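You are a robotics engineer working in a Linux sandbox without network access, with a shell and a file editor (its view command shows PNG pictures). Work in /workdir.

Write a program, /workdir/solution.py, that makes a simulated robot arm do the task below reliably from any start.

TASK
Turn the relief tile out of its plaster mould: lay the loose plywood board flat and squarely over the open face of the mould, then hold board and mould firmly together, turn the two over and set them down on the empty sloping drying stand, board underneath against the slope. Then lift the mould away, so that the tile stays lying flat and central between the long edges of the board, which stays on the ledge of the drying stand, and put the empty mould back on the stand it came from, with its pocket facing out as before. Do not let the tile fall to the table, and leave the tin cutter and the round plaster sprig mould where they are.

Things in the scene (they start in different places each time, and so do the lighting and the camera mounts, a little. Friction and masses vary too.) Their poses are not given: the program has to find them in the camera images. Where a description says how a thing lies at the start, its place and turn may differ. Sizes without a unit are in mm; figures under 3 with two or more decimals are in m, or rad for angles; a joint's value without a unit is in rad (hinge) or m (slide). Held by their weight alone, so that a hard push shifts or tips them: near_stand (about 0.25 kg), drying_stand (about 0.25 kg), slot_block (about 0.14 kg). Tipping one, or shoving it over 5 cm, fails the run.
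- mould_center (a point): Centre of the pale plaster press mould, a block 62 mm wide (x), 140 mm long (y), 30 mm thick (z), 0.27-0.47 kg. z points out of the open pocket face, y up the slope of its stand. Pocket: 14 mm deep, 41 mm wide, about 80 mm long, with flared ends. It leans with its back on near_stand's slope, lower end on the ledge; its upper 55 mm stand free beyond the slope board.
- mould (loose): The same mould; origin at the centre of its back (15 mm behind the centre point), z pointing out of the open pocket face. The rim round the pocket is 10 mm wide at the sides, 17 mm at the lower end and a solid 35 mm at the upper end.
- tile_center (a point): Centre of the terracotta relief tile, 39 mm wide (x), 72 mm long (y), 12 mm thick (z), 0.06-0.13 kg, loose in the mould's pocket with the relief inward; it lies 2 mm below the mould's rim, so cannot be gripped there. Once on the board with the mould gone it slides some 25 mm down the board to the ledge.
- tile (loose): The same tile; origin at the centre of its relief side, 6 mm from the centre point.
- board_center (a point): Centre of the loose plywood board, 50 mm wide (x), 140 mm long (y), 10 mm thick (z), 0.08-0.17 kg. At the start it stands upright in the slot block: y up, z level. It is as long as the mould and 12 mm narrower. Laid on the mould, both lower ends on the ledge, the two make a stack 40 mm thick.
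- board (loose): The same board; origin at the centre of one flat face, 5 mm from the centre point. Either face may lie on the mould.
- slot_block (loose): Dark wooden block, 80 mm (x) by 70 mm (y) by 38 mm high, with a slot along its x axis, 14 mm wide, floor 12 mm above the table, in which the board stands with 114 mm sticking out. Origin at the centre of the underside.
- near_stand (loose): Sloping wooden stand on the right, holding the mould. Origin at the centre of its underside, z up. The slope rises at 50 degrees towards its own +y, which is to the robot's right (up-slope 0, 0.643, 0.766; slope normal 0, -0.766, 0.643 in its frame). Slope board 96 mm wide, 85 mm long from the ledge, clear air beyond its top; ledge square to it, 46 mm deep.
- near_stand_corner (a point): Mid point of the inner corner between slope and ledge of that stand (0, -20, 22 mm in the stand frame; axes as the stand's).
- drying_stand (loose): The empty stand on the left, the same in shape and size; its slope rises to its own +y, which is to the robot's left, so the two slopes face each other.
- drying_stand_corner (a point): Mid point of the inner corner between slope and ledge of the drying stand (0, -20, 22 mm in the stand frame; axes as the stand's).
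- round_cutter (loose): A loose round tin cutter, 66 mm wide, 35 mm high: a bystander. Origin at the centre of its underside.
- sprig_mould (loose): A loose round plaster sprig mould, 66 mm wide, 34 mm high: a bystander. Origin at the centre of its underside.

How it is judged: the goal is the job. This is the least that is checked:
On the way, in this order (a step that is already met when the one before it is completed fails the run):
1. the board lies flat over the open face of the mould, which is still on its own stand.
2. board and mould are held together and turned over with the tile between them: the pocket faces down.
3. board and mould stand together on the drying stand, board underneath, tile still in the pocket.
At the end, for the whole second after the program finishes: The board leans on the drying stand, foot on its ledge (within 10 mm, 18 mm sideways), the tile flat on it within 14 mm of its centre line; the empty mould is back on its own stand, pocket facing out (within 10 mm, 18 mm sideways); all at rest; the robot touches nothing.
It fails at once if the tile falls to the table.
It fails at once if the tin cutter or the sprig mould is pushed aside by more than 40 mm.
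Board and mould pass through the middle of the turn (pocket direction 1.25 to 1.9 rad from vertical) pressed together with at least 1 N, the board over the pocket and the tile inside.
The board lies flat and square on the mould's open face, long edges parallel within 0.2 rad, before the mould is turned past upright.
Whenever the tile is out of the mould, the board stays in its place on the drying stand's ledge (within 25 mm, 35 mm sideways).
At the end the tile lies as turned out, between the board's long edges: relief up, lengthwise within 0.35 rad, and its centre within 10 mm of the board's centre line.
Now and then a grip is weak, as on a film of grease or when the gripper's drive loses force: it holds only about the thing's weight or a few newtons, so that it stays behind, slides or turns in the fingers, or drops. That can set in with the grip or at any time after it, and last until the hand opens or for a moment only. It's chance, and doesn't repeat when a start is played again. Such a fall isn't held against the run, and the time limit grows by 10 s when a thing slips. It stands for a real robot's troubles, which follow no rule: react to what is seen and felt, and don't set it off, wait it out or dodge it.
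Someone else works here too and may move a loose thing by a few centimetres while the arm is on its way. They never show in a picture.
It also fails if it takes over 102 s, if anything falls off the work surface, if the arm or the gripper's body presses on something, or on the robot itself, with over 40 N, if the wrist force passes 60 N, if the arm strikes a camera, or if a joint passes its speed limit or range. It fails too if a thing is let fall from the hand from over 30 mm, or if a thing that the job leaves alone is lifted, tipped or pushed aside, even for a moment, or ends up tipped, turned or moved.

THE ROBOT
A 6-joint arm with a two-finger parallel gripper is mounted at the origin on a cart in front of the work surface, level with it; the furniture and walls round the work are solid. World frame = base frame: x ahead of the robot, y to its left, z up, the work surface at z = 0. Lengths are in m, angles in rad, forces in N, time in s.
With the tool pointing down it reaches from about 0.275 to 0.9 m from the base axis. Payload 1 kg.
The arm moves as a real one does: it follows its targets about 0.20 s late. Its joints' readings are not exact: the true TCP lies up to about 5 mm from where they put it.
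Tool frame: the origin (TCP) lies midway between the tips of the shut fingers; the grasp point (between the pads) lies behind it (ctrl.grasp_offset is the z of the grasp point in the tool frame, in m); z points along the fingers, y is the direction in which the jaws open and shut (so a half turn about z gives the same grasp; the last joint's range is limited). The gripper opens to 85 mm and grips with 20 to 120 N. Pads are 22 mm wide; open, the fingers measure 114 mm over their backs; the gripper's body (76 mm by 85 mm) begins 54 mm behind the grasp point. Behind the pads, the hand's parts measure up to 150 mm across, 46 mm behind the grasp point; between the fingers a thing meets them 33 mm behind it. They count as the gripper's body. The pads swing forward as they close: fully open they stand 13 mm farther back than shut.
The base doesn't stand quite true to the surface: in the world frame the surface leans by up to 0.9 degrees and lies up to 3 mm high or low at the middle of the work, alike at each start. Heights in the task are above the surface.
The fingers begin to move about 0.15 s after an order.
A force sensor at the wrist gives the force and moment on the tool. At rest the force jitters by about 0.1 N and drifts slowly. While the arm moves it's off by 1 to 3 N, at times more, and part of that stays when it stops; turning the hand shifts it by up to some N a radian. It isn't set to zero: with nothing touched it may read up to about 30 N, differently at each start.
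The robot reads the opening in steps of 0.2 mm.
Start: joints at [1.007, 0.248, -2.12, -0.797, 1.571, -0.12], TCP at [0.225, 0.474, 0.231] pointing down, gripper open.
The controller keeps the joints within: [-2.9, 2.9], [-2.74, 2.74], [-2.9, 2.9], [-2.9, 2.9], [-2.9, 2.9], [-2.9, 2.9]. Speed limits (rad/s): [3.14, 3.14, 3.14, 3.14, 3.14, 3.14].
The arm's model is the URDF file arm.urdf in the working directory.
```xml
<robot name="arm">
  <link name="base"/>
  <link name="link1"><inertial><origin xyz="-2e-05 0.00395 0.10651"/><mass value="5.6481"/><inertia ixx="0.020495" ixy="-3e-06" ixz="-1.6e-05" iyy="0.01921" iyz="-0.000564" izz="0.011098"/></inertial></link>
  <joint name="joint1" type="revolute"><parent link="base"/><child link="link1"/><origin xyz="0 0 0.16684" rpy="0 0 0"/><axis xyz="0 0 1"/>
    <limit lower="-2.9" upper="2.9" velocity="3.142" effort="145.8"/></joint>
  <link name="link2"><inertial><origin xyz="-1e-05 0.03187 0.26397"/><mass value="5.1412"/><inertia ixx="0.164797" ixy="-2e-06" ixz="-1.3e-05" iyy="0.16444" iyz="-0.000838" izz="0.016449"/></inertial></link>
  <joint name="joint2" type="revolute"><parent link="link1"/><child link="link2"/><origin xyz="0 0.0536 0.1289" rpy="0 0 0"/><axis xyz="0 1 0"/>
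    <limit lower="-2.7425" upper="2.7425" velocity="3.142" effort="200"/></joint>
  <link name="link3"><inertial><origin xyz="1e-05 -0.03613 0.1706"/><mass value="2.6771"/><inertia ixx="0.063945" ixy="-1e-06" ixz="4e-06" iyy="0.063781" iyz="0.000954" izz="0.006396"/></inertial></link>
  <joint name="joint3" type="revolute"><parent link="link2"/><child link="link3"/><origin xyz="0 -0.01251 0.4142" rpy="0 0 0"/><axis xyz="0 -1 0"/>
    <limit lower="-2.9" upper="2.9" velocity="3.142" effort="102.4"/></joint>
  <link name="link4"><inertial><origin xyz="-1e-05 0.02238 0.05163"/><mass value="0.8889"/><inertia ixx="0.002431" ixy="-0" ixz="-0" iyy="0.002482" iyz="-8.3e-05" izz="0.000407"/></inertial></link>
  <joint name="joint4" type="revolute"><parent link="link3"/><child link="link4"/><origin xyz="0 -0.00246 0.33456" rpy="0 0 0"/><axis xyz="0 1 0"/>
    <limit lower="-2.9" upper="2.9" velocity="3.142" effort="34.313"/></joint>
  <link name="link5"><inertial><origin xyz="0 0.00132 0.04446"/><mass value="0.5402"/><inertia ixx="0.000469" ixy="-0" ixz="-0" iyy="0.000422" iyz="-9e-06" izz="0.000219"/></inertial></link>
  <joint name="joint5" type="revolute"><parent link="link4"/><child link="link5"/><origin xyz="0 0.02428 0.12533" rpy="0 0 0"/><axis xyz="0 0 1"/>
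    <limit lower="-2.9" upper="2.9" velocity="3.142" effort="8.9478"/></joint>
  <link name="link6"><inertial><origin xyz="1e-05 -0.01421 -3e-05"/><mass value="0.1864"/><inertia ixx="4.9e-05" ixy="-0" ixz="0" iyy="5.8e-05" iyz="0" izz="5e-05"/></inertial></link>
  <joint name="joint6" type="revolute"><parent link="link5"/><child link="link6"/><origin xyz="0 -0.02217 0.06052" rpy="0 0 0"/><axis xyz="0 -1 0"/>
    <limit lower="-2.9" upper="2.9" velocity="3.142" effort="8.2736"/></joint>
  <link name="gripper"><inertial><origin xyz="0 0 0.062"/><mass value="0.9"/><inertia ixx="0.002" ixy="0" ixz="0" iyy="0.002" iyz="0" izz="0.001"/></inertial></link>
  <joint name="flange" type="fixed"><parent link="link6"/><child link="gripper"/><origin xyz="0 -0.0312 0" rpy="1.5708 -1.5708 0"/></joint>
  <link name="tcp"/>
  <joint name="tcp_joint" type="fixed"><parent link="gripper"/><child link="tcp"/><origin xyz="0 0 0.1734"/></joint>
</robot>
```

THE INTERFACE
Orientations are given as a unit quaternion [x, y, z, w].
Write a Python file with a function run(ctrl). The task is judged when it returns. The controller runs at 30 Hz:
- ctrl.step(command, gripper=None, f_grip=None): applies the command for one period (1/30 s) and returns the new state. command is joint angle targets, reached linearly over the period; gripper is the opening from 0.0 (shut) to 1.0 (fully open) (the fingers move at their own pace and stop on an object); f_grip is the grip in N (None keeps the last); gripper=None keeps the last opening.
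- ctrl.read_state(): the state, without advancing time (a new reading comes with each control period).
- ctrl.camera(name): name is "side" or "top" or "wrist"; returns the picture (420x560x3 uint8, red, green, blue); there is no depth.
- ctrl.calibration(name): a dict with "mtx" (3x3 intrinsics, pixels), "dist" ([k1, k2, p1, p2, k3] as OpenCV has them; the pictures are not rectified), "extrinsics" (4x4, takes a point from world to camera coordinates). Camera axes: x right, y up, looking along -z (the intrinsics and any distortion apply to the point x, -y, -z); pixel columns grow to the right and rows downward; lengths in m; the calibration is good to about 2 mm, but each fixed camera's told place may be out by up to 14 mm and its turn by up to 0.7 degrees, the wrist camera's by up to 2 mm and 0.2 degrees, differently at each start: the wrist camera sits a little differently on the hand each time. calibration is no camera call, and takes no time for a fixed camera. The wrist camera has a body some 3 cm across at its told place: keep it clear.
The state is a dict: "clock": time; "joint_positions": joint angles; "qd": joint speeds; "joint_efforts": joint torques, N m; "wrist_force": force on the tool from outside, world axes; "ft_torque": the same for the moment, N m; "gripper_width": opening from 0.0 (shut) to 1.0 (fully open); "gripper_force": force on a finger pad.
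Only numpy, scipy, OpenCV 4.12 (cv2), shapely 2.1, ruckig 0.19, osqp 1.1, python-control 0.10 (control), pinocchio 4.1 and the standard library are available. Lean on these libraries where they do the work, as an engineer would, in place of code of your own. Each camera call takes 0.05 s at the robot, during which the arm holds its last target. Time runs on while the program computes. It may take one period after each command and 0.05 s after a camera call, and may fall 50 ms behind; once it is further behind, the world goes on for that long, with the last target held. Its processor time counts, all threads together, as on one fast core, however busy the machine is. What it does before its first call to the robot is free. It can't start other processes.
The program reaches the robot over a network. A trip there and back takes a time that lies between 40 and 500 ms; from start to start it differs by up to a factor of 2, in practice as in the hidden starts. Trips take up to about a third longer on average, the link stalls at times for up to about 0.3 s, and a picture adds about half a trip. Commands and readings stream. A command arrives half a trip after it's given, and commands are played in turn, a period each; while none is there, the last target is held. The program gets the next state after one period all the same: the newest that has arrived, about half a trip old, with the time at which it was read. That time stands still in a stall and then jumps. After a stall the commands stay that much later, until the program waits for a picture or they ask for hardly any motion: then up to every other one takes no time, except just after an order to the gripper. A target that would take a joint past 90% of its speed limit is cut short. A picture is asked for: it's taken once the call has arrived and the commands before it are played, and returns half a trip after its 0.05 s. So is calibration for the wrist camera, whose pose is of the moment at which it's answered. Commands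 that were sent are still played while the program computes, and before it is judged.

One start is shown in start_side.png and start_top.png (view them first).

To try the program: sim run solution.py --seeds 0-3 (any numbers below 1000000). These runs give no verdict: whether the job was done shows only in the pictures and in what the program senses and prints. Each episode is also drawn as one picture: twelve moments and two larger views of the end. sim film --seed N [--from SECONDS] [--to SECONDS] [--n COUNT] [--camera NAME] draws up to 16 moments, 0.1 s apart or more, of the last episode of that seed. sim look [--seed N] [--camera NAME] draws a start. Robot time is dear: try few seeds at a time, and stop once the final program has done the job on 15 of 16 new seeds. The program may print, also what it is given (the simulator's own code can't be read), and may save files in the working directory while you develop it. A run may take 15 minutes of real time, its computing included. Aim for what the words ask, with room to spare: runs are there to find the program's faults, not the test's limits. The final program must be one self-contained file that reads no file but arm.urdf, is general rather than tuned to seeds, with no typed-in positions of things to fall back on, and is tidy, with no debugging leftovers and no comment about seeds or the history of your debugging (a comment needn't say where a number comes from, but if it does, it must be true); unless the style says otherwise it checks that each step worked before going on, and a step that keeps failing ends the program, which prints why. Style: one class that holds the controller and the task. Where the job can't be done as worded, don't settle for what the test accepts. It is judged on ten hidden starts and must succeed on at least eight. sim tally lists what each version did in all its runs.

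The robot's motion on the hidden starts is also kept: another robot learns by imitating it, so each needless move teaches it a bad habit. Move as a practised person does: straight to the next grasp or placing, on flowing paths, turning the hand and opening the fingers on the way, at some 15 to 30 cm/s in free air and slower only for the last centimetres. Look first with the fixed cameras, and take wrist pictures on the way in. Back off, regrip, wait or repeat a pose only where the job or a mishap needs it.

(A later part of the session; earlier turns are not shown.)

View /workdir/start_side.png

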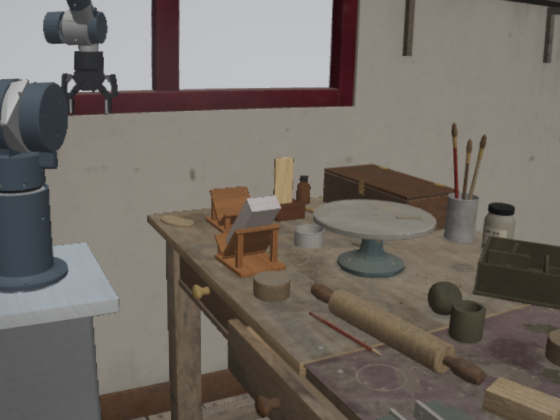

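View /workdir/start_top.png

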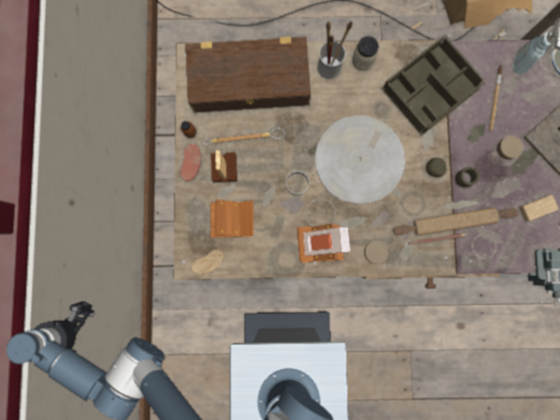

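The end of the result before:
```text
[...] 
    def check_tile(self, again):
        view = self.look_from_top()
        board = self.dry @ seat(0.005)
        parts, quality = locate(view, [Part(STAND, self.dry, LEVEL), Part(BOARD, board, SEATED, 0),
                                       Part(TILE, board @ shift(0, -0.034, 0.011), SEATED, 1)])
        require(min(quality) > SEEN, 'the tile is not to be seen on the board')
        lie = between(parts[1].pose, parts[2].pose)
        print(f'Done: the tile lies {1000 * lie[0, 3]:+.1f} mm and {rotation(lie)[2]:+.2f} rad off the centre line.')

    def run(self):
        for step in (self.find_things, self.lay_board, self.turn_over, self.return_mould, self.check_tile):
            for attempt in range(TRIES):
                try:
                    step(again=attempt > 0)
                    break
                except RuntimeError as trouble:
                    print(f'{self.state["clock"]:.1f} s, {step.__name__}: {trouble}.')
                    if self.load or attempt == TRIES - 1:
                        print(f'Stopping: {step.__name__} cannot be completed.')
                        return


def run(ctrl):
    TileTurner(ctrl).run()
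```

```bash
cd /workdir && echo '{}' > dev/faults.json && cat dev/task.py
```

```bash
cd /workdir && cat dev/vision.py; cat dev/rec.py
```

```text


# ---------------------------------------------------------------- grasps and paths

PERIOD = 1 / 30
SPEED, CREEP, ACCELERATION, SPIN = 0.28, 0.035, 0.7, 1.6  # m/s, m/s, m/s^2, rad/s
JOINT_SPEED = 2.2  # rad/s
HAND_DOWN = turn(x=np.pi)  # fingers down, camera away from the base
FULL_OPENING = 0.085
HOVER = 0.07  # how far short of a grasp or a placing the wrist picture is taken
GAP = 0.0012  # left under a thing when it is let go
BUMP = 13.0  # change of wrist force, N, that counts as contact
BOARD_FORCE, STACK_FORCE, MOULD_FORCE = 50, 80, 80
TRIES = 5


def grasp(depth, height=0.0, roll=0.0, pitch=0.0):
    """Tool pose in a slab's frame, `depth` below its upper end.

    Without roll and pitch the fingers point along the slab, the jaws close across its width
    and the camera is behind its back. Pitch leans the hand out over its face."""
    return shift(0, LENGTH / 2 - depth, height) @ turn(x=np.pi / 2 + pitch) @ turn(z=roll - np.pi / 2)


# The pads stand proud of the board's upper face only, so as to clear the mould's rim.
BOARD_GRASP = grasp(0.034, 0.008)
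STACK_GRASP = grasp(0.045, 0.005, -np.pi / 2)
MOULD_GRASP = grasp(0.045)
# Depth, height and pitch of the grasps for slabs that have fallen.
BOARD_RESCUES = [(0.034, 0.010, 0), (0.03, 0.003, np.pi / 4)] + [(d, -0.0045, np.pi / 2) for d in (0.055, 0.03, 0.08)]
MOULD_RESCUES = [(0.045, 0, 0), (0.045, -0.004, np.pi / 4)] + [(d, -0.007, np.pi / 2) for d in (0.06, 0.035, 0.08)]


def clearance(tool, opening, scenery):
    """Least distance from the hand to the bench and the scenery."""
    half = opening / 2
    fingers = product((-0.011, 0, 0.011), (-half - 0.015, -half, half, half + 0.015), np.linspace(-0.05, -0.006, 5))
    knuckles = product((-0.02, 0.02), np.linspace(-0.075, 0.075, 7), (-0.065,))
    body = product((-0.038, 0, 0.038, 0.095), (-0.043, 0, 0.043), (-0.125, -0.16))
    palm = product((-0.038, 0, 0.038), (-0.043, 0, 0.043), (-0.073,))
    points = place(tool, np.array([*fingers, *knuckles, *body, *palm]))
    return min(points[:, 2].min() + 0.005, gap(points, scenery))


def choose_grasp(shape, pose, opening, scenery):
    """Best way to take a slab that is out of place: (which way round it gets laid, grasp)."""
    is_mould = shape is MOULD
    ways = zip((np.eye(4), FLIP, END_FOR_END, END_FOR_END @ FLIP), (0, 2, 4, 4) if is_mould else (0, 0, 0, 0))
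    options = []
    for (way, penalty), (rank, (depth, height, pitch)), roll in product(
            ways, enumerate(MOULD_RESCUES if is_mould else BOARD_RESCUES), (0, np.pi)):
        hold = grasp(depth, height, roll, pitch)
        tool = pose @ way @ hold
        room = clearance(tool, opening, scenery)
        if tool[2, 2] < -0.6 and abs(heading(tool)) < 2.3 and room > 0:
            cost = penalty + 0.1 * rank + 0.6 * pitch + 0.1 * roll + tool[2, 2] - 100 * min(room, 0.008)
            options.append((cost, way, hold))
    require(options, 'it lies where the fingers cannot get at it')
    return min(options, key=first)[1:]


def plan(tools, lead, slow_start, slow_end):
    """Tool poses, one per period, along a smooth curve with the given poses as control points.

    The point `lead` of the tool frame follows the curve while the hand turns about it.
    The first slow_start and last slow_end metres are crept."""
    quaternions = Rotation.from_matrix([(HAND_DOWN @ tool)[:3, :3] for tool in tools]).as_quat(canonical=True)
    degree = min(2, len(tools) - 1)
    knots = np.r_[np.zeros(degree), np.linspace(0, 1, len(tools) - degree + 1), np.ones(degree)]
    spline = BSpline(knots, np.c_[[place(tool, lead) for tool in tools], quaternions], degree)

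    def sample(shares):
        values = spline(shares)
        poses = np.tile(np.eye(4), (len(shares), 1, 1))
        poses[:, :3, :3] = HAND_DOWN[:3, :3] @ Rotation.from_quat(values[:, 3:]).as_matrix()
        poses[:, :3, 3] = values[:, :3] - poses[:, :3, :3] @ lead
        return poses

    shares = np.linspace(0, 1, 200)
    path = sample(shares)
    turns = Rotation.from_matrix(path[:, :3, :3])
    steps = np.c_[np.diff(path[:, :3, 3], axis=0), (turns[1:] * turns[:-1].inv()).as_rotvec() * SPEED / SPIN]
    lengths = np.linalg.norm(steps, axis=1) + 1e-9
    way = np.r_[0, np.cumsum(lengths)]
    bend = np.linalg.norm(np.diff(steps / lengths[:, None], axis=0), axis=1) / lengths[1:]
    limit = np.r_[0, np.minimum(SPEED, np.sqrt(ACCELERATION / (bend + 1e-6))), 0]
    limit = np.where((way < slow_start) | (way[-1] - way < slow_end), np.minimum(limit, CREEP), limit)
    speed = np.sqrt((limit ** 2 + 2 * ACCELERATION * np.abs(way[:, None] - way)).min(1))
    times = np.r_[0, np.cumsum(2 * lengths / (speed[1:] + speed[:-1]))]
    progress = np.interp(np.arange(-PERIOD, times[-1] + 3 * PERIOD, PERIOD), times, way)
    return sample(np.interp(uniform_filter1d(progress, 5, mode='nearest'), way, shares))


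# ---------------------------------------------------------------- the robot and its job

class TileTurner:
    """Holds the controller and what is known of the scene, and does the job step by step.

    A step raises RuntimeError when a check fails; it is then tried again from a fresh look."""

    def __init__(self, ctrl):
        self.ctrl = ctrl
        self.model = pin.buildModelFromUrdf('arm.urdf')
        self.data = self.model.createData()
        self.tcp = self.model.getFrameId('tcp')
        self.state = ctrl.read_state()
        self.q = np.array(self.state['joint_positions'])  # last joint target
        self.pose = self.forward(self.q)  # and its tool pose
        self.wrist = ctrl.calibration('wrist')
        self.hand_eye = between(self.pose, camera_pose(self.wrist))
        self.jaw_middle = 0.0  # tool y at which the wrist camera sees the middle of the jaws

        self.near = self.dry = self.block = self.mould = self.board = None  # poses as last seen
        self.load = []  # parts in the hand, in the tool frame
        self.hold = None  # the grasp they were taken with
        self.clamped = 0.0  # and the opening it closed to
        self.spot = None  # where to look first after a mishap
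        self.board_offset = 0.0  # of the board across the mould

    # ---- arm

    def forward(self, q):
        pin.framesForwardKinematics(self.model, self.data, q)
        return self.data.oMf[self.tcp].homogeneous.copy()

    def inverse(self, pose, q):
        for _ in range(40):
            now = self.forward(q)
            error = np.r_[pose[:3, 3] - now[:3, 3], rotation(pose[:3, :3] @ now[:3, :3].T)]
            if np.linalg.norm(error) < 1e-5:
                break
            jacobian = pin.computeFrameJacobian(self.model, self.data, q, self.tcp, pin.LOCAL_WORLD_ALIGNED)
            change = np.linalg.solve(jacobian, error)
            q = q + change * min(1, 0.3 / np.abs(change).max())
        require(np.linalg.norm(error) < 1e-5 and (np.abs(q) < self.model.upperPositionLimit - 0.02).all(),
                'the arm cannot reach there')
        return q

    def step(self, opening=None, force=None):
        self.state = self.ctrl.step(self.q, None if opening is None else opening / FULL_OPENING, force)

    def wait(self, seconds):
        for _ in range(round(seconds / PERIOD)):
            self.step()

    def glide(self, q, seconds):
        start = self.q
        for share in np.linspace(0, 1, round(seconds / PERIOD) + 1)[1:]:
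            self.q = start + (q - start) * share * (2 - share)
            self.step()
        self.pose = self.forward(self.q)

    def move(self, poses, lead=np.zeros(3), slow_start=0.0, slow_end=0.0, guarded=False):
        """Follow a curve to the last pose. A guarded move backs off from a bump and returns False."""
        targets = [self.q]
        for pose in plan([self.pose] + poses, lead, slow_start, slow_end):
            targets.append(self.inverse(pose, targets[-1]))
        stretch = np.abs(np.diff(targets, axis=0)).max() / (JOINT_SPEED * PERIOD)
        require(stretch < 3, 'the path leads through a singular pose')
        if stretch > 1:
            curve = make_interp_spline(np.linspace(0, 1, len(targets)), targets, k=1)
            targets = curve(np.linspace(0, 1, int(len(targets) * stretch) + 1))
        rest_force, free = np.array(self.state['wrist_force']), self.q
        for last, self.q in zip(targets, targets[1:]):
            self.step()
            if self.load_gone():
                self.glide(self.q + 4 * (self.q - last), 8 * PERIOD)
                self.check_load()
            if guarded and np.linalg.norm(self.state['wrist_force'] - rest_force) > BUMP:
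                self.glide(free, 0.15)
                return False
            free = np.array(self.state['joint_positions'])
        self.pose = poses[-1]
        return True

    def approach(self, goal, opening=FULL_OPENING):
        """Go over the top of things to the pose from which a grasp is looked at."""
        hover = goal @ shift(z=-HOVER - 0.015)
        self.step(opening)
        self.move([raised(hover, max(0.0, 0.2 - hover[2, 3])), hover] if hover[2, 3] < 0.17 else [hover])

    # ---- cameras

    def look(self):
        """Wrist picture, taken once the arm has caught up with its target."""
        self.wait(0.25)
        for _ in range(30):
            if np.abs(self.state['joint_positions'] - self.q).max() < 0.03:
                break
            self.step()
        picture = self.ctrl.camera('wrist')
        self.state = self.ctrl.read_state()
        self.check_load()
        return make_view(picture, self.wrist, self.forward(self.state['joint_positions']) @ self.hand_eye)

    def look_from_top(self):
        calibration = self.ctrl.calibration('top')
        return make_view(self.ctrl.camera('top'), calibration, camera_pose(calibration))

    def look_down(self):
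        """Rise clear with an open hand and look down on the spot of a mishap."""
        overview = shift(*self.spot[:2], 0.27) @ HAND_DOWN
        self.step(FULL_OPENING)
        if distance(self.pose, overview) > 0.005:
            back = self.pose @ shift(z=-np.clip(1.2 * (0.19 - self.pose[2, 3]), 0.005, 0.09))
            self.move([back, raised(back, max(0.005, 0.22 - back[2, 3])), overview])
        return self.look()

    def look_round(self, view, missing):
        """Update the things other than a missing slab from a picture, and return them as obstacles."""
        things = (STAND, self.near), (STAND, self.dry), (BLOCK, self.block)
        groups = [[Part(shape, pose, ON_TABLE)] for shape, pose in things]
        if missing is BOARD:
            groups[0].append(Part(FULL_MOULD, self.mould, SEATED, 0))
        else:
            groups[1].append(Part(BOARD, self.dry @ seat(0.005), SEATED, 0))
        for group in groups:
            parts, quality = locate(view, group)
            if quality[0] > SEEN:
                group[:] = parts
        self.near, self.dry, self.block = (group[0].pose for group in groups)
        if missing is BOARD:
            self.mould = groups[0][1].pose
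        scenery = [Part(part.shape, part.pose, FIXED) for group in groups for part in group]
        return scenery + find_round_things(view, self.spot)

    def likely_places(self, missing):
        if missing is MOULD:
            turned = self.dry @ MOULD_TURNED
            return [self.near @ MOULD_HOME, turned, turned @ shift(z=-0.012)]
        slot = [self.block @ shift(z=0.012) @ turn(x=lean) @ shift(z=-0.012) @ IN_SLOT for lean in (-0.14, 0, 0.14)]
        return slot + [self.mould @ ON_MOULD, self.dry @ seat(0.005)]

    # ---- gripper

    def opening(self):
        return self.state['gripper_width'] * FULL_OPENING

    def load_gone(self):
        return bool(self.load) and self.opening() < self.clamped - 0.005

    def check_load(self):
        if self.load_gone():
            self.spot = (self.forward(self.state['joint_positions']) @ self.load[0].pose)[:3, 3]
            load, self.load = self.load, []
            self.close(20)
            if self.opening() > 0.004:
                self.load = load
                raise RuntimeError('the load has shifted and hangs askew in the fingers')
            raise RuntimeError('the load has slipped out of the fingers')

    def close(self, force):
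        """Close the fingers until they press, or have stopped for a while."""
        self.step(0.0, force)
        ordered = since = self.state['clock']
        opening = self.opening()
        for _ in range(90):
            self.step()
            now = self.state['clock']
            if abs(self.opening() - opening) > 0.0005:
                since, opening = now, self.opening()
            pressing = self.state['gripper_force'] > 0.7 * force and now > since
            if pressing or opening < 0.002 or (now > since + 0.3 and now > ordered + 1.3):
                break

    def grip(self, parts, hold, size, force):
        """Move in on the first of the parts and grip them all; together they are `size` thick."""
        goal = parts[0].pose @ hold @ shift(y=-self.jaw_middle)
        self.spot = parts[0].pose[:3, 3]
        way = distance(self.pose, goal)
        if way > 0.02:
            require(self.move([goal @ shift(z=-0.7 * way), goal @ shift(z=-0.3 * way), goal],
                              slow_end=0.005, guarded=True), 'the fingers met something on the way in')
        else:
            self.move([goal])
        for _ in range(TRIES):
            self.close(force)
            fits = abs(self.opening() - size) < 0.004
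            if fits and self.state['gripper_force'] > 0.7 * force:
                self.load = [p._replace(pose=between(goal, p.pose), slack=IN_HAND, base=None) for p in parts]
                self.hold, self.clamped = hold, self.opening()
                return
            self.step(min(size + 0.016, FULL_OPENING))
            self.wait(0.9)
            require(fits, 'the fingers did not close on it squarely')
        raise RuntimeError('the grip stays weak')

    def release(self):
        self.load = []
        self.wait(0.15)
        self.step(FULL_OPENING)
        self.wait(0.3)

    # ---- carrying

    def usual_hold(self):
        """Whether the load is held along its length, with the camera not over its face."""
        return abs(self.hold[2, 2]) < 0.1 and self.hold[2, 0] < 0.1

    def hover_over(self, target):
        """Tool pose from which the camera sees past the load to the place where it is to go."""
        tool = target @ np.linalg.inv(self.load[0].pose)
        if not self.usual_hold():
            return raised(tool, 0.04) @ shift(0, 0.065, -HOVER)
        return target @ shift(0, HOVER, np.sign(target[2, 2]) * HOVER / 2) @ np.linalg.inv(self.load[0].pose)

    def carry(self, lift, target, slow_start=0.004):
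        """Lift the load along the given tool poses and swing it over to hover above a pose."""
        foot = place(self.load[0].pose, np.array([0, -LENGTH / 2, 0]))
        self.move(lift + [self.hover_over(target)], lead=foot, slow_start=slow_start)

    def set_down(self, support, rest):
        """Look at support and load, lay the load at pose `rest` of the support's last part, let go.

        Returns the support as seen, and whether the hand has kept its grasp's place on the load."""
        for _ in range(TRIES):
            hover = self.pose
            view = self.look()
            tool = view.camera @ np.linalg.inv(self.hand_eye)
            held = find_in_hand(view, moved(self.load, tool), tool)
            parts, quality = locate(view, support, held, off_centre=len(support) > 1)
            if min(quality[:len(support)]) < SEEN:
                self.move([hover @ shift(z=-0.03)])
                continue
            support, self.load = parts[:len(support)], moved(parts[len(support):], np.linalg.inv(tool))
            slip = self.load[0].pose @ self.hold
            in_place = np.linalg.norm(slip[:3, 3]) < 0.012 and np.linalg.norm(rotation(slip)) < 0.12
            if in_place and len(self.load) == 1:
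                self.jaw_middle = np.clip(slip[1, 3], -0.003, 0.003)
            if self.lower(support[-1].pose @ rest):
                self.release()
                return [part.pose for part in support], in_place
            self.move([hover])
        raise RuntimeError('there is no clear place to set the load down')

    def lower(self, target):
        """Bring the load down to a pose on a slope; False if it met something well short of it.

        A slab that has swung down between the pads is stood on its foot and tipped back."""
        slab = self.load[0]
        actual = np.linalg.inv(slab.pose)
        outward = np.sign(target[2, 2])
        overhang = min(between(slab.pose, part.pose)[1, 3] for part in self.load)
        target = target @ shift(0, GAP - overhang, outward * GAP)
        edge = shift(0, -LENGTH / 2, outward * slab.shape.halves[0, 2])
        swung = -outward * rotation(actual @ np.linalg.inv(self.hold))[0]

        def tipped(steeper):
            return target @ edge @ turn(x=outward * steeper) @ np.linalg.inv(edge) @ actual

        goal = tipped(max(0.15 * abs(swung), swung - 0.3))
        landing = tipped(swung) if swung > 0.12 else goal
        self.spot = target[:3, 3]
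        if not self.move([raised(landing, 0.03), landing], slow_end=0.008, guarded=True):
            return distance(self.pose, landing) < 0.008
        if landing is not goal:
            self.move([goal], lead=(slab.pose @ edge)[:3, 3], guarded=True)
        return True

    def rescue(self, shape, force):
        """Find a slab that is out of place and grip it. Returns its pose, and which way round it is held."""
        view = self.look_down()
        scenery = self.look_round(view, shape)
        pose, quality = find_anywhere(view, shape, self.likely_places(shape), self.spot, scenery)
        self.spot = pose[:3, 3] if quality > 0.4 else (self.spot + WORK_CENTRE) / 2
        whole = in_frame(view, project(view, place(pose, shape.points))).mean() > 0.95
        require(whole and quality > 0.7, 'it is not to be seen clearly')
        if shape is MOULD:
            pose = pocket_side(view, pose)
        width = 2 * shape.halves[0, 0]
        way, hold = choose_grasp(shape, pose, width + 0.016, scenery)
        self.approach(pose @ way @ hold, width + 0.016)
        view = self.look()
        parts, quality = max((fit_with(view, guess, scenery) for guess in (
            [Part(shape, pose, LOOSE)], search(view, [Part(shape, pose, LOOSE)], 0.02, (-0.1, 0, 0.1))[0])),
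            key=lambda found: found[1][0])
        require(quality[0] > SEEN, 'it is not where it seemed to be')
        self.grip([parts[0]._replace(pose=parts[0].pose @ way)], hold, width, force)
        return parts[0].pose, way

    def lift_high(self, target):
        """Lifting poses that take a rescued slab over everything on its way to a pose."""
        hover = self.hover_over(target)
        if distance(self.pose, hover) < 1.6 * HOVER and np.linalg.norm(rotation(between(self.pose, hover))) < 0.5:
            return [raised(self.pose, 0.03)]
        lowest = edge_points(moved(self.load, self.pose))[:, 2].min()
        return [raised(self.pose, height) for height in (0.03, 0.15 - lowest, 0.18 - lowest)] + [raised(hover, 0.08)]

    def change_grip(self, slab, twist, in_place):
        """Go from the grasp just opened to the next one: by twisting round the slab where there is room."""
        if in_place:
            self.move([slab @ pose for pose in twist])
        else:
            back = self.pose @ shift(z=-0.07)
            hover = slab @ twist[-1] @ shift(z=-HOVER)
            self.move([back, raised(back, 0.03), raised(hover, 0.04), hover])

    # ---- steps

    def find_things(self, again):
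        self.near, self.dry, self.block = survey(self.look_from_top())
        self.mould, self.board = self.near @ MOULD_HOME, self.block @ IN_SLOT

    def stack_at(self, stand, mould):
        return [Part(STAND, stand, ON_TABLE), Part(MOULD, mould, SEATED, 0), Part(BOARD, mould @ ON_MOULD, SEATED, 1)]

    def inspect_stack(self):
        """Check that the board lies flat and square on the mould on its own stand."""
        parts, quality = locate(self.look(), self.stack_at(self.near, self.mould))
        require(min(quality) > SEEN, 'the board does not lie flat on the mould')
        self.near, self.mould, self.board = (part.pose for part in parts)
        lie = between(self.mould, self.board)
        self.board_offset = lie[0, 3]
        require(abs(lie[0, 3]) < 0.004 and abs(rotation(lie)[2]) < 0.05, 'the board does not lie square on the mould')

    def inspect_turned(self):
        """Check that the mould lies on the drying stand, a board's thickness off the slope."""
        parts, quality = locate(self.look(), self.stack_at(self.dry, self.mould)[:2])
        require(quality[0] > 0.4 and quality[1] > SEEN, 'board and mould do not stand on the drying stand')
        self.dry, self.mould = (part.pose for part in parts)

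    def lay_board(self, again):
        if again:
            self.rescue(BOARD, BOARD_FORCE)
            lift = self.lift_high(self.mould @ ON_MOULD)
        else:
            self.spot = self.board[:3, 3]
            self.approach(self.board @ BOARD_GRASP)
            (block, board), quality = locate(
                self.look(), [Part(BLOCK, self.block, ON_TABLE), Part(BOARD, self.board, SLOTTED, 0)], off_centre=True)
            require(quality[1] > SEEN, 'the board is not to be seen in its block')
            # What the top camera had wrong about the block, it has wrong about the stands too.
            error = shift(*np.clip(block.pose[:2, 3] - self.block[:2, 3], -0.025, 0.025))
            self.block, self.near, self.dry, self.mould = block.pose, *(error @ [self.near, self.dry, self.mould])
            self.grip([board], BOARD_GRASP, 0.050, BOARD_FORCE)
            lift = [raised(self.pose, 0.03), raised(self.pose, 0.12)]
        self.carry(lift, self.mould @ ON_MOULD)
        (self.near, self.mould), in_place = self.set_down(
            [Part(STAND, self.near, ON_TABLE), Part(FULL_MOULD, self.mould, SEATED, 0)], ON_MOULD)
        self.change_grip(self.mould, [grasp(0.042, 0.005, -roll) for roll in (0, np.pi / 4, np.pi / 2)],
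                         in_place and self.usual_hold())
        self.inspect_stack()

    def turn_over(self, again):
        if again:
            view = self.look_down()
            parts, quality = locate(view, self.stack_at(self.dry, self.dry @ MOULD_TURNED)[:2])
            if min(quality) > SEEN:
                self.dry, self.mould = (part.pose for part in parts)
                self.approach(self.mould @ MOULD_GRASP)
                self.inspect_turned()
                return
            parts, quality = locate(view, self.stack_at(self.near, self.near @ MOULD_HOME), off_centre=True)
            require(min(quality[:2]) > SEEN, 'the mould is on neither stand')
            self.near, self.mould = parts[0].pose, parts[1].pose
            self.approach(self.mould @ STACK_GRASP)
            try:
                self.inspect_stack()
            except RuntimeError:
                self.lay_board(again)
        self.grip([Part(MOULD, self.mould, IN_HAND), Part(BOARD, self.board, IN_HAND)], STACK_GRASP, 0.040, STACK_FORCE)
        # Drawn up along the slope, the stack stays on its ledge if the grip gives.
        lift = [self.mould @ shift(0, along, out) @ between(self.mould, self.pose)
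                for along, out in ((0.015, 0.003), (0.06, 0.009))]
        self.carry(lift + [raised(lift[1], 0.035)], self.dry @ MOULD_TURNED)
        (self.dry,), in_place = self.set_down([Part(STAND, self.dry, ON_TABLE)], MOULD_TURNED)
        self.mould = self.dry @ MOULD_TURNED
        self.change_grip(self.mould, [grasp(0.042, 0.005, -np.pi / 4), grasp(0.042)], in_place)
        self.inspect_turned()

    def return_mould(self, again):
        way = np.eye(4)
        if again:
            self.mould, way = self.rescue(MOULD, MOULD_FORCE)
        else:
            self.grip([Part(MOULD, self.mould, IN_HAND)], MOULD_GRASP, 0.062, MOULD_FORCE)
        home = self.near @ MOULD_HOME
        if distance(self.mould, self.dry @ MOULD_TURNED) < 0.025:
            # Straight off the slope until the rim clears the tile, which the pocket centres on the board.
            lift = [self.mould @ shift(self.board_offset, along, -out) @ between(self.mould, self.pose)
                    for along, out in ((0.001, 0.003), (0.002, 0.012), (0.003, 0.03))]
            self.carry(lift + [raised(lift[-1], 0.05)], home, slow_start=0.014)
        else:
            self.carry(self.lift_high(home), home)
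        (self.near,), _ = self.set_down([Part(STAND, self.near, ON_TABLE)], MOULD_HOME)
        self.move([self.pose @ shift(z=-HOVER)])
        require(way[2, 2] > 0, 'the mould could only be laid back with its pocket inwards')
        parts, quality = locate(self.look(), self.stack_at(self.near, self.near @ MOULD_HOME)[:2])
        require(min(quality) > SEEN and abs(between(parts[0].pose, parts[1].pose)[0, 3]) < 0.012,
                'the mould does not lie properly on its stand')

    def check_tile(self, again):
        view = self.look_from_top()
        board = self.dry @ seat(0.005)
        parts, quality = locate(view, [Part(STAND, self.dry, LEVEL), Part(BOARD, board, SEATED, 0),
                                       Part(TILE, board @ shift(0, -0.034, 0.011), SEATED, 1)])
        require(min(quality) > SEEN, 'the tile is not to be seen on the board')
        lie = between(parts[1].pose, parts[2].pose)
        print(f'Done: the tile lies {1000 * lie[0, 3]:+.1f} mm and {rotation(lie)[2]:+.2f} rad off the centre line.')

    def run(self):
        for step in (self.find_things, self.lay_board, self.turn_over, self.return_mould, self.check_tile):
            for attempt in range(TRIES):
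                try:
                    step(again=attempt > 0)
                    break
                except RuntimeError as trouble:
                    print(f'{self.state["clock"]:.1f} s, {step.__name__}: {trouble}.')
                    if self.load or attempt == TRIES - 1:
                        print(f'Stopping: {step.__name__} cannot be completed.')
                        return


def run(ctrl):
    TileTurner(ctrl).run()
```

```text
"""Turn a relief tile out of its plaster mould onto a plywood board.

The board is taken by its edges and laid on the mould. The hand twists a quarter turn, clamps
the two together and swings them over onto the drying stand, twists back, lifts the mould off
and returns it. Things are found by matching box models to the pictures, first by colour and
then by edges: roughly in the top camera, and exactly in the wrist camera on the way in.
"""
from collections import namedtuple
from itertools import product
from operator import itemgetter

import cv2
import numpy as np
import pinocchio as pin
from scipy.interpolate import BSpline, make_interp_spline
from scipy.ndimage import uniform_filter1d
from scipy.spatial.transform import Rotation

cv2.setNumThreads(1)
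first, second = itemgetter(0), itemgetter(1)


def require(condition, complaint):
    if not condition:
        raise RuntimeError(complaint)


# ---------------------------------------------------------------- poses

def shift(x=0.0, y=0.0, z=0.0):
    pose = np.eye(4)
    pose[:3, 3] = x, y, z
    return pose


def turn(x=0.0, y=0.0, z=0.0):
    """Pose turned by a rotation vector."""
    pose = np.eye(4)
    pose[:3, :3] = pin.exp3(np.array([x, y, z], float))
    return pose


def between(a, b):
    """Pose b in the frame of pose a."""
    return np.linalg.solve(a, b)


def place(pose, points):
    return points @ pose[:3, :3].T + pose[:3, 3]


def rotation(pose):
    return pin.log3(pose[:3, :3])


def heading(pose):
    return np.arctan2(pose[1, 0], pose[0, 0])


def distance(a, b):
    return np.linalg.norm(a[:3, 3] - b[:3, 3])


def raised(pose, height):
    return shift(z=height) @ pose


def moved(parts, motion):
    return [part._replace(pose=motion @ part.pose) for part in parts]


# ---------------------------------------------------------------- shapes

WOOD, DARK_WOOD, PLY, PLASTER = range(4)
Shape = namedtuple('Shape', 'frames halves materials points tangents')


def box(xs, ys, zs, material, frame=np.eye(4)):
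    """Box from its extents in mm."""
    spans = np.array([xs, ys, zs]) / 1000
    return frame @ shift(*spans.mean(1)), np.diff(spans).ravel() / 2, material


def make_shape(boxes, patches=(), inset=0.00015):
    """Union of boxes, with points along its edges.

    Patches add colour but no edges. Rounded edges show `inset` inside the sharp ones."""
    points, tangents = [], []
    for frame, half, _ in boxes:
        for axis, a, b in product(range(3), (-1, 1), (-1, 1)):
            count = max(4, int(half[axis] / 0.002))
            local = np.tile(np.roll([0, a, b], axis) * (half - inset), (count, 1))
            local[:, axis] = np.linspace(-1, 1, count) * (half[axis] - 0.0015)
            points.append(place(frame, local))
            tangents.append(np.tile(frame[:3, axis] * 2 * half[axis] / count, (count, 1)))
    frames, halves, materials = map(np.array, zip(*boxes, *patches))
    return Shape(frames, halves, materials, np.vstack(points), np.vstack(tangents))


# Board, mould and tile have their origin at the centre: x across, y along, z out of the face.
LENGTH = 0.140
CORNER = shift(0, -0.020, 0.022) @ turn(x=np.radians(50))  # of a stand: y up the slope, z out of it

STAND = make_shape([
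    box((-48, 48), (-8, 85), (-10, 0), WOOD, CORNER),
    box((-48, 48), (-8, 0), (-10, 46), WOOD, CORNER),
    box((-50, 50), (-55, 65), (0, 8), WOOD),
    box((32, 44), (28, 40), (4, 74), WOOD),
    box((-44, -32), (28, 40), (4, 74), WOOD)], inset=0.0004)
BLOCK = make_shape([box((-40, 40), (-35, -7), (0, 38), DARK_WOOD), box((-40, 40), (7, 35), (0, 38), DARK_WOOD)],
                   [box((-39, 39), (-8, 8), (0, 12), DARK_WOOD)])
BOARD = make_shape([box((-25, 25), (-70, 70), (-5, 5), PLY)])
MOULD = make_shape([box((-31, 31), (-70, 70), (-15, 15), PLASTER)])
FULL_MOULD = make_shape([box((-31, 31), (-70, 70), (-15, 15), PLASTER)],
                        [box((-19, 19), (-48, 24), (14, 15.1), WOOD)])
POCKET = make_shape([box((-20.5, 20.5), (-53, 35), (14.8, 15.2), PLASTER)])
TILE = make_shape([box((-19.5, 19.5), (-36, 36), (-6, 6), WOOD)])
ROUND = make_shape([box((-33, 33), (-14, 14), (0, 35), PLASTER, turn(z=i * np.pi / 4)) for i in range(4)])


def edge_points(parts):
    return np.vstack([place(part.pose, part.shape.points) for part in parts])


def gap(points, parts):
    """Least distance from the points to the parts; negative inside them."""
    beyond = np.array([np.abs(place(np.linalg.inv(frame), points)) - half for part in parts
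                       for frame, half in zip(part.pose @ part.shape.frames, part.shape.halves)])
    return (np.linalg.norm(np.maximum(beyond, 0), axis=2) + np.minimum(beyond.max(2), 0)).min()


def seat(height):
    """Pose, in a stand's frame, of a slab with its foot on the ledge and its centre `height` off the slope."""
    return CORNER @ shift(0, LENGTH / 2, height)


FLIP = turn(y=np.pi)
END_FOR_END = turn(z=np.pi)
IN_SLOT = shift(z=0.012 + LENGTH / 2) @ turn(x=np.pi / 2)
ON_MOULD = shift(z=0.020)
MOULD_HOME = seat(0.015)
MOULD_TURNED = seat(0.025) @ FLIP


# ---------------------------------------------------------------- vision

View = namedtuple('View', 'image colours blind matrix camera')
# A thing to be found. slack: how far (m, rad) its pose may be off along and about its own
# axes, relative to the part numbered `base`, or to the world if that is None.
Part = namedtuple('Part', 'shape pose slack base', defaults=(None,))

# Slack of things in various situations.
FIXED = np.full(6, 1e-4)
LEVEL = np.array([0.03, 0.03, 1e-4, 1e-4, 1e-4, 0.3])
ON_TABLE = np.array([0.03, 0.03, 0.004, 0.015, 0.015, 0.3])
SEATED = np.array([0.01, 0.0005, 0.0005, 0.003, 0.003, 0.04])
SLOTTED = np.array([0.01, 0.0005, 0.002, 0.03, 0.02, 0.03])
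IN_HAND = np.array([0.004, 0.008, 0.004, 0.06, 0.03, 0.03])
LOOSE = np.array([0.02, 0.02, 0.02, 0.2, 0.1, 0.2])

# The part of the bench that is searched: its middle, and how far it reaches along x and y.
WORK_CENTRE, WORK_REACH = np.array([0.54, 0.0, 0.0]), np.array([0.2, 0.32])
SEEN = 0.6  # share of a thing's edges that must match the picture


def make_view(picture, calibration, camera):
    """Rectify a picture and rate each pixel from -1 to 1 for each material.

    Colours are scaled from 0 for the bench to 1 for the wooden stands, whatever the light."""
    image = cv2.undistort(picture, calibration['mtx'], calibration['dist']).astype(np.float32)
    image = cv2.GaussianBlur(image, (0, 0), 0.7)
    view = View(image, None, None, calibration['mtx'], camera)
    red, green, blue = cv2.split(cv2.log(image + 4))
    warmth, redness = red - blue, red - green
    hand = ((warmth < 0.2) & (image[..., 0] < 45)).astype(np.uint8)
    blind = cv2.dilate(cv2.morphologyEx(hand, cv2.MORPH_OPEN, np.ones((5, 5))), np.ones((9, 9))) > 0

    rows, columns = np.mgrid[:len(red):4, :red.shape[1]:4].reshape(2, -1)
    samples = np.array([warmth[rows, columns], redness[rows, columns], green[rows, columns]])
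    directions = rays(view, np.c_[columns, rows])
    ground = camera[:3, 3] - directions * camera[2, 3] / np.minimum(directions[:, 2:], -1e-3)
    benchlike = (samples[0] > 0.1) & (samples[0] < 0.55) & ~blind[rows, columns]
    on_bench = benchlike & (np.linalg.norm(ground - WORK_CENTRE, axis=1) < 0.22)
    bench = np.median(samples[:, on_bench if on_bench.sum() > 100 else benchlike], axis=1)
    span = np.clip(np.percentile(samples[0], 99.5) - bench[0], 0.55, 0.95)
    warmth, redness, light = (warmth - bench[0]) / span, (redness - bench[1]) / (0.48 * span), green - bench[2]

    colours = np.clip(np.array([
        np.minimum(warmth - 0.6, redness - 0.5) / 0.12,
        np.minimum(redness - 0.45, -0.3 - light) / 0.12,
        np.minimum((warmth - 0.2) / 0.08, (0.45 - redness) / 0.12),
        np.minimum(np.maximum(-0.12 - warmth, light - 0.2), 0.15 - warmth) / 0.08], np.float32), -1, 1)
    return view._replace(colours=colours, blind=blind)


def camera_pose(calibration):
    """Camera to world, with OpenCV's axes."""
    return np.linalg.inv(calibration['extrinsics']) @ turn(x=np.pi)


def project(view, points):
    local = (points - view.camera[:3, 3]) @ view.camera[:3, :3]
    return (local @ view.matrix.T)[..., :2] / np.maximum(local[..., 2:], 0.01)


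def in_frame(view, pixels):
    return ((pixels > 4) & (pixels < np.array(view.image.shape[1::-1]) - 5)).all(1)


def rays(view, pixels):
    return np.c_[pixels, np.ones(len(pixels))] @ (view.camera[:3, :3] @ np.linalg.inv(view.matrix)).T


def entry(view, directions, parts, shrink=0.0):
    """Where each ray from the camera enters each box, in ray lengths; inf if it misses."""
    frames = np.concatenate([part.pose @ part.shape.frames for part in parts])
    halves = np.concatenate([part.shape.halves for part in parts])[..., None] - shrink
    back = frames[:, :3, :3].transpose(0, 2, 1)
    origin = back @ (view.camera[:3, 3] - frames[:, :3, 3])[..., None]
    scale = 1 / (back @ directions.T + 1e-12)
    middle, reach = -origin * scale, halves * np.abs(scale)
    near, far = (middle - reach).max(1), (middle + reach).min(1)
    return np.where((near < far) & (far > 0), near, np.inf)


def nearest(view, pixels, parts, labels):
    """Label of the box seen at each pixel; -1 where there is none."""
    depths = entry(view, rays(view, pixels), parts)
    return np.where(np.isfinite(depths.min(0)), np.asarray(labels)[depths.argmin(0)], -1)


def render(view, parts, corner, size, step):
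    """Material seen at every step-th pixel of a window; -1 where there is none."""
    columns, rows = np.meshgrid(*(corner[i] + step * np.arange(size[i]) for i in (0, 1)))
    materials = np.concatenate([part.shape.materials for part in parts])
    return nearest(view, np.c_[columns.ravel(), rows.ravel()], parts, materials).reshape(rows.shape)


def search(view, parts, reach, yaws, covers=(), cell=0.002):
    """Slide and turn a group of parts over the table to where its colours match best.

    Returns the moved parts and the match, from -1 to 1."""
    centre = np.mean([place(part.pose, part.shape.points).mean(0) for part in parts], axis=0)
    scale = view.matrix[0, 0] / np.linalg.norm(centre - view.camera[:3, 3])
    step = max(1, int(round(cell * scale)))
    colours = view.colours[:, ::step, ::step] * ~view.blind[::step, ::step]
    if covers:
        colours = colours * (render(view, covers, (0, 0), colours.shape[:0:-1], step) < 0)
    pad, slide = 200, int(reach * scale / step) + 1
    colours = np.pad(colours, ((0, 0), (pad, pad), (pad, pad)))
    best = (parts, -1.0)
    for yaw in yaws:
        turned = moved(parts, shift(*centre) @ turn(z=yaw) @ shift(*-centre))
        outline = project(view, edge_points(turned)) / step
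        low = np.maximum(outline.min(0).astype(int) - 5, slide - pad)
        high = np.minimum(outline.max(0).astype(int) + 7, np.array(colours.shape[:0:-1]) - pad - slide)
        if (high - low).min() < 1:
            continue
        seen = render(view, turned, low * step, high - low, step)
        window = colours[:, low[1] + pad - slide:high[1] + pad + slide, low[0] + pad - slide:high[0] + pad + slide]
        match, total = 0.0, 0.0
        for material in np.unique(seen[seen >= 0]):
            inside = (seen == material).astype(np.float32)
            ring = cv2.dilate(inside, np.ones((9, 9))) - inside
            template = inside - ring * (0.3 if material == PLASTER else 1.0)
            match = match + cv2.matchTemplate(window[material], template, cv2.TM_CCORR)
            total += np.abs(template).sum()
        if total and match.max() / total > best[1]:
            offset = np.array(cv2.minMaxLoc(match)[3]) - slide
            ray = rays(view, project(view, centre[None]) + offset * step)[0]
            spot = view.camera[:3, 3] + ray * (centre[2] - view.camera[2, 3]) / ray[2]
            best = (moved(turned, shift(*(spot - centre))), match.max() / total)
    return best


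def colour_match(view, parts):
    return search(view, parts, 0, (0,))[1]


def find_edges(view, parts, span):
    """Match the parts' visible edge points with picture edges up to span pixels away.

    Returns for each point its part, its place, the edge's normal, the offset in pixels,
    the contrast found (0 to 1) and a weight for the length of edge it stands for."""
    owner = np.concatenate([np.full(len(p.shape.points), i) for i, p in enumerate(parts)])
    points = edge_points(parts)
    tangents = np.vstack([p.shape.tangents @ p.pose[:3, :3].T for p in parts])
    pixels = project(view, points)
    along = project(view, points + tangents) - pixels
    keep = in_frame(view, pixels)
    keep[keep] = ~view.blind[tuple(pixels[keep, ::-1].round().astype(int).T)]
    keep[keep] = entry(view, points[keep] - view.camera[:3, 3], parts, 0.00055).min(0) > 1
    owner, points, pixels, along = owner[keep], points[keep], pixels[keep], along[keep]
    if not keep.any():
        return owner, points, pixels, *np.zeros((3, 0))
    spacing = np.linalg.norm(along, axis=1) + 1e-12
    along /= spacing[:, None]
    normals = along[:, ::-1] * [1, -1]
    offsets = np.arange(-span - 1.5, span + 1.6, 0.5)
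    line = pixels[:, None] + offsets[:, None] * normals[:, None]
    profile = sum(cv2.remap(view.image, (line + side * along[:, None]).astype(np.float32), None,
                            cv2.INTER_LINEAR, borderMode=cv2.BORDER_REPLICATE) for side in (-1.5, 0, 1.5)) / 3
    change = profile[:, 4:] - profile[:, :-4]
    tint = change - profile[:, 2:-2] * (change.sum(2) / (profile[:, 2:-2].sum(2) + 1))[..., None]
    strength = np.sqrt((change ** 2).sum(2) + 16 * (tint ** 2).sum(2))
    before, here, after = strength[:, :-2], strength[:, 1:-1], strength[:, 2:]
    contrast = here / (np.linalg.norm(profile[:, 3:-3], axis=2) + 40)
    rating = np.minimum(contrast, 0.25) * ((here >= before) & (here > after) & (contrast > 0.04))
    pick = np.arange(len(owner)), (rating * np.exp(-(offsets[3:-3] / span) ** 2)).argmax(1)
    fine = 0.25 * (before - after)[pick] / np.minimum((before - 2 * here + after)[pick], -1e-6)
    found = offsets[3:-3][pick[1]] + fine.clip(-0.5, 0.5)
    return owner, points, normals, found, rating[pick] / 0.25, np.clip(spacing / 6, 0.2, 2)


def fit(view, parts, spans=(18, 14, 10, 6, 4, 3, 3)):
    """Fit the parts to the picture's edges.

    Returns the fitted parts and, for each, the share of its visible edges that match."""
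    parts = list(parts)
    carried = [[i] for i in range(len(parts))]
    for i in reversed(range(len(parts))):
        if parts[i].base is not None:
            carried[parts[i].base] += carried[i]
    stiffness = 1 / np.concatenate([part.slack for part in parts]) ** 2
    total = np.zeros(len(stiffness))
    for span in spans:
        owner, points, normals, offsets, contrasts, lengths = find_edges(view, parts, span)
        pixels = project(view, points)
        gradient = np.stack([((project(view, points + 1e-5 * axis) - pixels) * normals).sum(1)
                             for axis in np.eye(3)], axis=1) / 1e-5
        jacobian = np.hstack([
            np.isin(owner, group)[:, None] * np.hstack([
                gradient @ part.pose[:3, :3], np.cross(points - part.pose[:3, 3], gradient) @ part.pose[:3, :3]])
            for part, group in zip(parts, carried)])
        step = np.zeros_like(total)
        for width in span * np.array([0.8, 0.5, 0.35]):
            misfit = (offsets - jacobian @ step) / width
            robust = 0.3 * contrasts * lengths / (1 + misfit ** 2) ** 2 / max(1, width) ** 2
            step = np.linalg.solve((jacobian.T * robust) @ jacobian + np.diag(stiffness),
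                                   jacobian.T @ (robust * offsets) - stiffness * total)
        total += step
        for i in reversed(range(len(parts))):
            twist, pose = step[6 * i:6 * i + 6], parts[i].pose
            motion = pose @ shift(*twist[:3]) @ turn(*twist[3:]) @ np.linalg.inv(pose)
            for j in carried[i]:
                parts[j] = parts[j]._replace(pose=motion @ parts[j].pose)
    tolerance = np.maximum(1.5, 0.0007 * np.linalg.norm(gradient, axis=1))
    good = (contrasts > 0) & (np.abs(offsets - jacobian @ step) < tolerance)
    numbers = [i for i, part in enumerate(parts) for _ in part.shape.frames]
    left, right = (nearest(view, pixels + side * normals, parts, numbers) for side in (-2.5, 2.5))
    counts = lengths * np.where(left != right, 1.0, 0.2)  # edges within an outline may not show in flat light
    return parts, [(good * counts)[owner == i].sum() / max(8, counts[owner == i].sum()) for i in range(len(parts))]


def fit_with(view, parts, others):
    """Fit two groups of parts at once, so that each hides the other where it should."""
    return fit(view, parts + [p if p.base is None else p._replace(base=p.base + len(parts)) for p in others])


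def locate(view, parts, held=(), off_centre=False):
    """Find a support and what lies on it within some centimetres of where they are expected."""
    parts, _ = search(view, parts, 0.07, np.linspace(-0.36, 0.36, 5), held, cell=0.003)
    choices = [parts[:1] + [p._replace(pose=p.pose @ shift(x)) for p in parts[1:]]
               for x in ((-0.012, -0.006, 0, 0.006, 0.012) if off_centre else (0,))]
    parts, _ = max((search(view, choice, 0.02, (-0.11, 0, 0.11), held) for choice in choices), key=second)
    parts, _ = search(view, parts, 0.01, (-0.04, 0, 0.04), held)
    return fit_with(view, parts, held)


def survey(view):
    """Poses of the near stand, the drying stand and the slot block in a picture from above."""
    groups = (
        ('mould on its stand', np.pi, 0.45,
         lambda pose: [Part(STAND, pose, LEVEL), Part(FULL_MOULD, pose @ MOULD_HOME, SEATED, 0)]),
        ('drying stand', 0.0, 0.45, lambda pose: [Part(STAND, pose, LEVEL)]),
        ('board in its block', np.pi, 1.5,
         lambda pose: [Part(BLOCK, pose, LEVEL), Part(BOARD, pose @ IN_SLOT, SLOTTED, 0)]))
    poses, found = [], []
    for name, middle, spread, group in groups:
        yaws = middle + np.linspace(-spread, spread, int(2 * spread / 0.2) + 1)
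        parts, _ = search(view, group(shift(*WORK_CENTRE)), WORK_REACH.max(), yaws[::2], found, cell=0.006)
        parts, _ = search(view, group(shift(*parts[0].pose[:3, 3])), 0.07, yaws, found)
        parts, match = search(view, parts, 0.01, np.linspace(-0.1, 0.1, 5))
        parts, quality = fit(view, parts, (2, 2))
        require(match > 0.25 and quality[0] > 0.45, f'the {name} is not to be seen')
        poses.append(parts[0].pose)
        found += parts
    return poses


def find_in_hand(view, load, tool):
    """Fit the held parts, allowing for their having slid or turned between the pads."""
    def slipped(part, slide, pitch=0.0):
        pads = tool @ shift(z=-0.015)
        return part._replace(pose=pads @ turn(y=pitch) @ shift(z=slide) @ between(pads, part.pose))

    def rated(guess, spans=(18, 12, 7, 4, 3), bonus=0.0):
        parts, quality = fit(view, guess, spans)
        return np.mean(quality) + 0.3 * colour_match(view, parts) + bonus, parts, min(quality)

    results = [rated(load, bonus=0.02)]
    results += [rated([slipped(part, slide) for part in load]) for slide in (0.007, 0.014, 0.022)]
    if max(results, key=first)[2] < 0.85:
        slides = (0.0, 0.011, 0.022)
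        if len(load) == 1:
            guesses = [[slipped(load[0], *slip)] for slip in product(slides, np.linspace(-0.5, 0.8, 14))]
        else:
            guesses = [list(map(slipped, load, pair)) for pair in product(slides, slides)]
        rough = sorted((rated(guess, (18, 12, 7, 4)) for guess in guesses), key=first)
        results += [rated(parts, bonus=-0.03) for _, parts, _ in rough[-4:]]
    return max(results, key=first)[1]


def find_anywhere(view, shape, places, spot, scenery):
    """Pose, face upwards, and edge match of a slab in one of the likely places or anywhere near a spot."""
    def leaning(centre, yaw, lean, lift):
        height = LENGTH / 2 * np.sin(abs(lean)) + shape.halves[0, 2] * np.cos(lean) + lift
        ray = centre - view.camera[:3, 3]
        return [Part(shape, shift(*centre + ray * (height - centre[2]) / ray[2]) @ turn(z=yaw) @ turn(x=lean), LOOSE)]

    def refined(parts):
        parts, _ = fit_with(view, search(view, parts, 0.01, (-0.06, 0, 0.06))[0], scenery)
        (slab, *others), (quality, *_) = fit(view, parts, (10, 6, 4, 3))
        points = edge_points([slab])
        overlap = -min(gap(points, others), gap(edge_points(others), [slab]), points[:, 2].min() + 0.008)
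        if overlap > 0.0045 or (np.abs(slab.pose[:2, 3] - WORK_CENTRE[:2]) > WORK_REACH).any():
            return -1.0, slab.pose, 0.0
        return quality + colour_match(view, [slab]), slab.pose if slab.pose[2, 2] > 0 else slab.pose @ FLIP, quality

    guesses = [search(view, [Part(shape, pose, LOOSE)], 0.04, (-0.2, 0, 0.2)) for pose in places]
    result = max((refined(parts) for parts, _ in guesses), key=first)
    if result[2] < 0.9:
        guesses += [search(view, leaning(spot, 0, lean, 0), 0.25, np.arange(0, np.pi, 0.26), cell=0.004)
                    for lean in (-0.8, 0, 0.8)]
        pose = max(guesses, key=second)[0][0].pose
        yaws = np.linspace(-0.3, 0.3, 5)
        guesses += [search(view, leaning(pose[:3, 3], heading(pose), lean, lift), 0.03, yaws, cell=0.003)
                    for lean, lift in product(np.linspace(-1.2, 1.2, 9), (0, 0.025, 0.05))]
        result = max([result] + [refined(parts) for parts, _ in sorted(guesses, key=second)[-8:]], key=first)
    return result[1:]


def find_round_things(view, spot):
    """The tin cutter and the sprig mould, where they are near a spot, by their circular rims."""
    grid = np.stack([*np.mgrid[-0.2:0.2:0.001, -0.2:0.2:0.001], np.full((400, 400), 0.035)], axis=2) + [*spot[:2], 0]
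    plan_view = cv2.remap(view.image, project(view, grid).astype(np.float32), None, cv2.INTER_LINEAR).sum(2)
    slope = cv2.Sobel(plan_view, -1, 1, 0) + 1j * cv2.Sobel(plan_view, -1, 0, 1)
    edges = slope ** 2 / (np.abs(slope) ** 2 + 60 ** 2)  # doubled angle, so light and dark sides count alike
    rows, columns = np.mgrid[-36:37, -36:37]
    ring = np.exp(2j * np.arctan2(rows, columns)) * (np.abs(np.hypot(rows, columns) - 32.7) < 1.3)
    rating = sum(cv2.filter2D(part(edges), -1, part(ring)) for part in (np.real, np.imag)) / np.abs(ring).sum()
    peaks = (rating > 0.5) & (rating == cv2.dilate(rating, np.ones((31, 31))))
    return [Part(ROUND, shift(x, y), FIXED) for x, y, _ in grid[peaks]]


def pocket_side(view, pose):
    """Which way round a mould lies, given a pose for it with either face upwards."""
    slack = np.array([0.001, 0.001, 0.001, 0.005, 0.005, 0.005])
    ways = pose, pose @ END_FOR_END
    outlines = [fit(view, [Part(POCKET, way, slack)], (3, 2))[1][0] for way in ways]
    way = ways[int(outlines[1] - outlines[0] > pose[2, 1])]  # in doubt, the higher end is the upper one
    return way if max(outlines) > 0.15 else way @ FLIP
"""Development wrapper: runs solution.py, records states, pictures and fits; can loosen a grip to test recovery."""
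import sys,pickle,traceback,json
sys.path[:0]=['/workdir','/workdir/dev']
import numpy as np, importlib, solution as S
importlib.reload(S)
np.set_printoptions(precision=4,suppress=True,linewidth=160)
def run(ctrl):
    log=[];fits=[];shots=[]
    cal={n:ctrl.calibration(n) for n in('top','side')}
    key=str(int(abs(cal['top']['extrinsics'][2,3])*1e6))
    fault=json.load(open('dev/faults.json')).get(key)
    print('fault',fault)
    G=dict(n=0,t=0,had=False,on=False)
    class P:
        grasp_offset=ctrl.grasp_offset
        def read_state(s): return ctrl.read_state()
        def calibration(s,n): return ctrl.calibration(n)
        def camera(s,n):
            im=ctrl.camera(n);shots.append((n,im,len(log),ctrl.read_state()));return im
        def step(s,q,gripper=None,f_grip=None):
            has=bool(T.load)
            if has and not G['had']: G['n']+=1;G['t']=0
            G['had']=has;G['t']+=1
            if fault and has and G['n']==fault[0]:
                if G['t']==fault[1]: gripper=(T.clamped+fault[3]/1000)/.085
                if G['t']==fault[1]+fault[2]: gripper=0.
            st=ctrl.step(q,gripper,f_grip);log.append((np.array(q),gripper,f_grip,st));return st
    f0=S.fit;w0=S.fit_with
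    pk=lambda ps:[(next(n for n,v in vars(S).items() if v is p.shape),p.pose,p.slack,p.base) for p in ps]
    def fit(view,parts,*a,**k):
        r=f0(view,parts,*a,**k);fits.append((len(shots)-1,view.camera,pk(parts),pk(r[0]),r[1]));return r
    def fit_with(view,parts,o):
        r=w0(view,parts,o);p=r[0]
        if parts[0].slack is not S.LOOSE: print('  %d t=%.1f'%(len(shots)-1,ctrl.read_state()['clock']),[x[0] for x in pk(p)],np.round(r[1],2),(p[0].pose[:3,3]*1000).round(1),(S.between(p[max(-2,-len(p))].pose,p[-1].pose)[:3,3]*1000).round(1))
        return r
    S.fit=fit;S.fit_with=fit_with
    try:
        T=S.TileTurner(P());T.run();print('jaw %.1f offset %.1f'%(T.jaw_middle*1000,T.board_offset*1000))
    except Exception: traceback.print_exc(file=sys.stdout)
    finally:
        S.fit=f0;S.fit_with=w0
        pickle.dump((log,fits,shots,cal),open(f'data/r_{key}.pkl','wb'));print(f'data/r_{key}.pkl')
```

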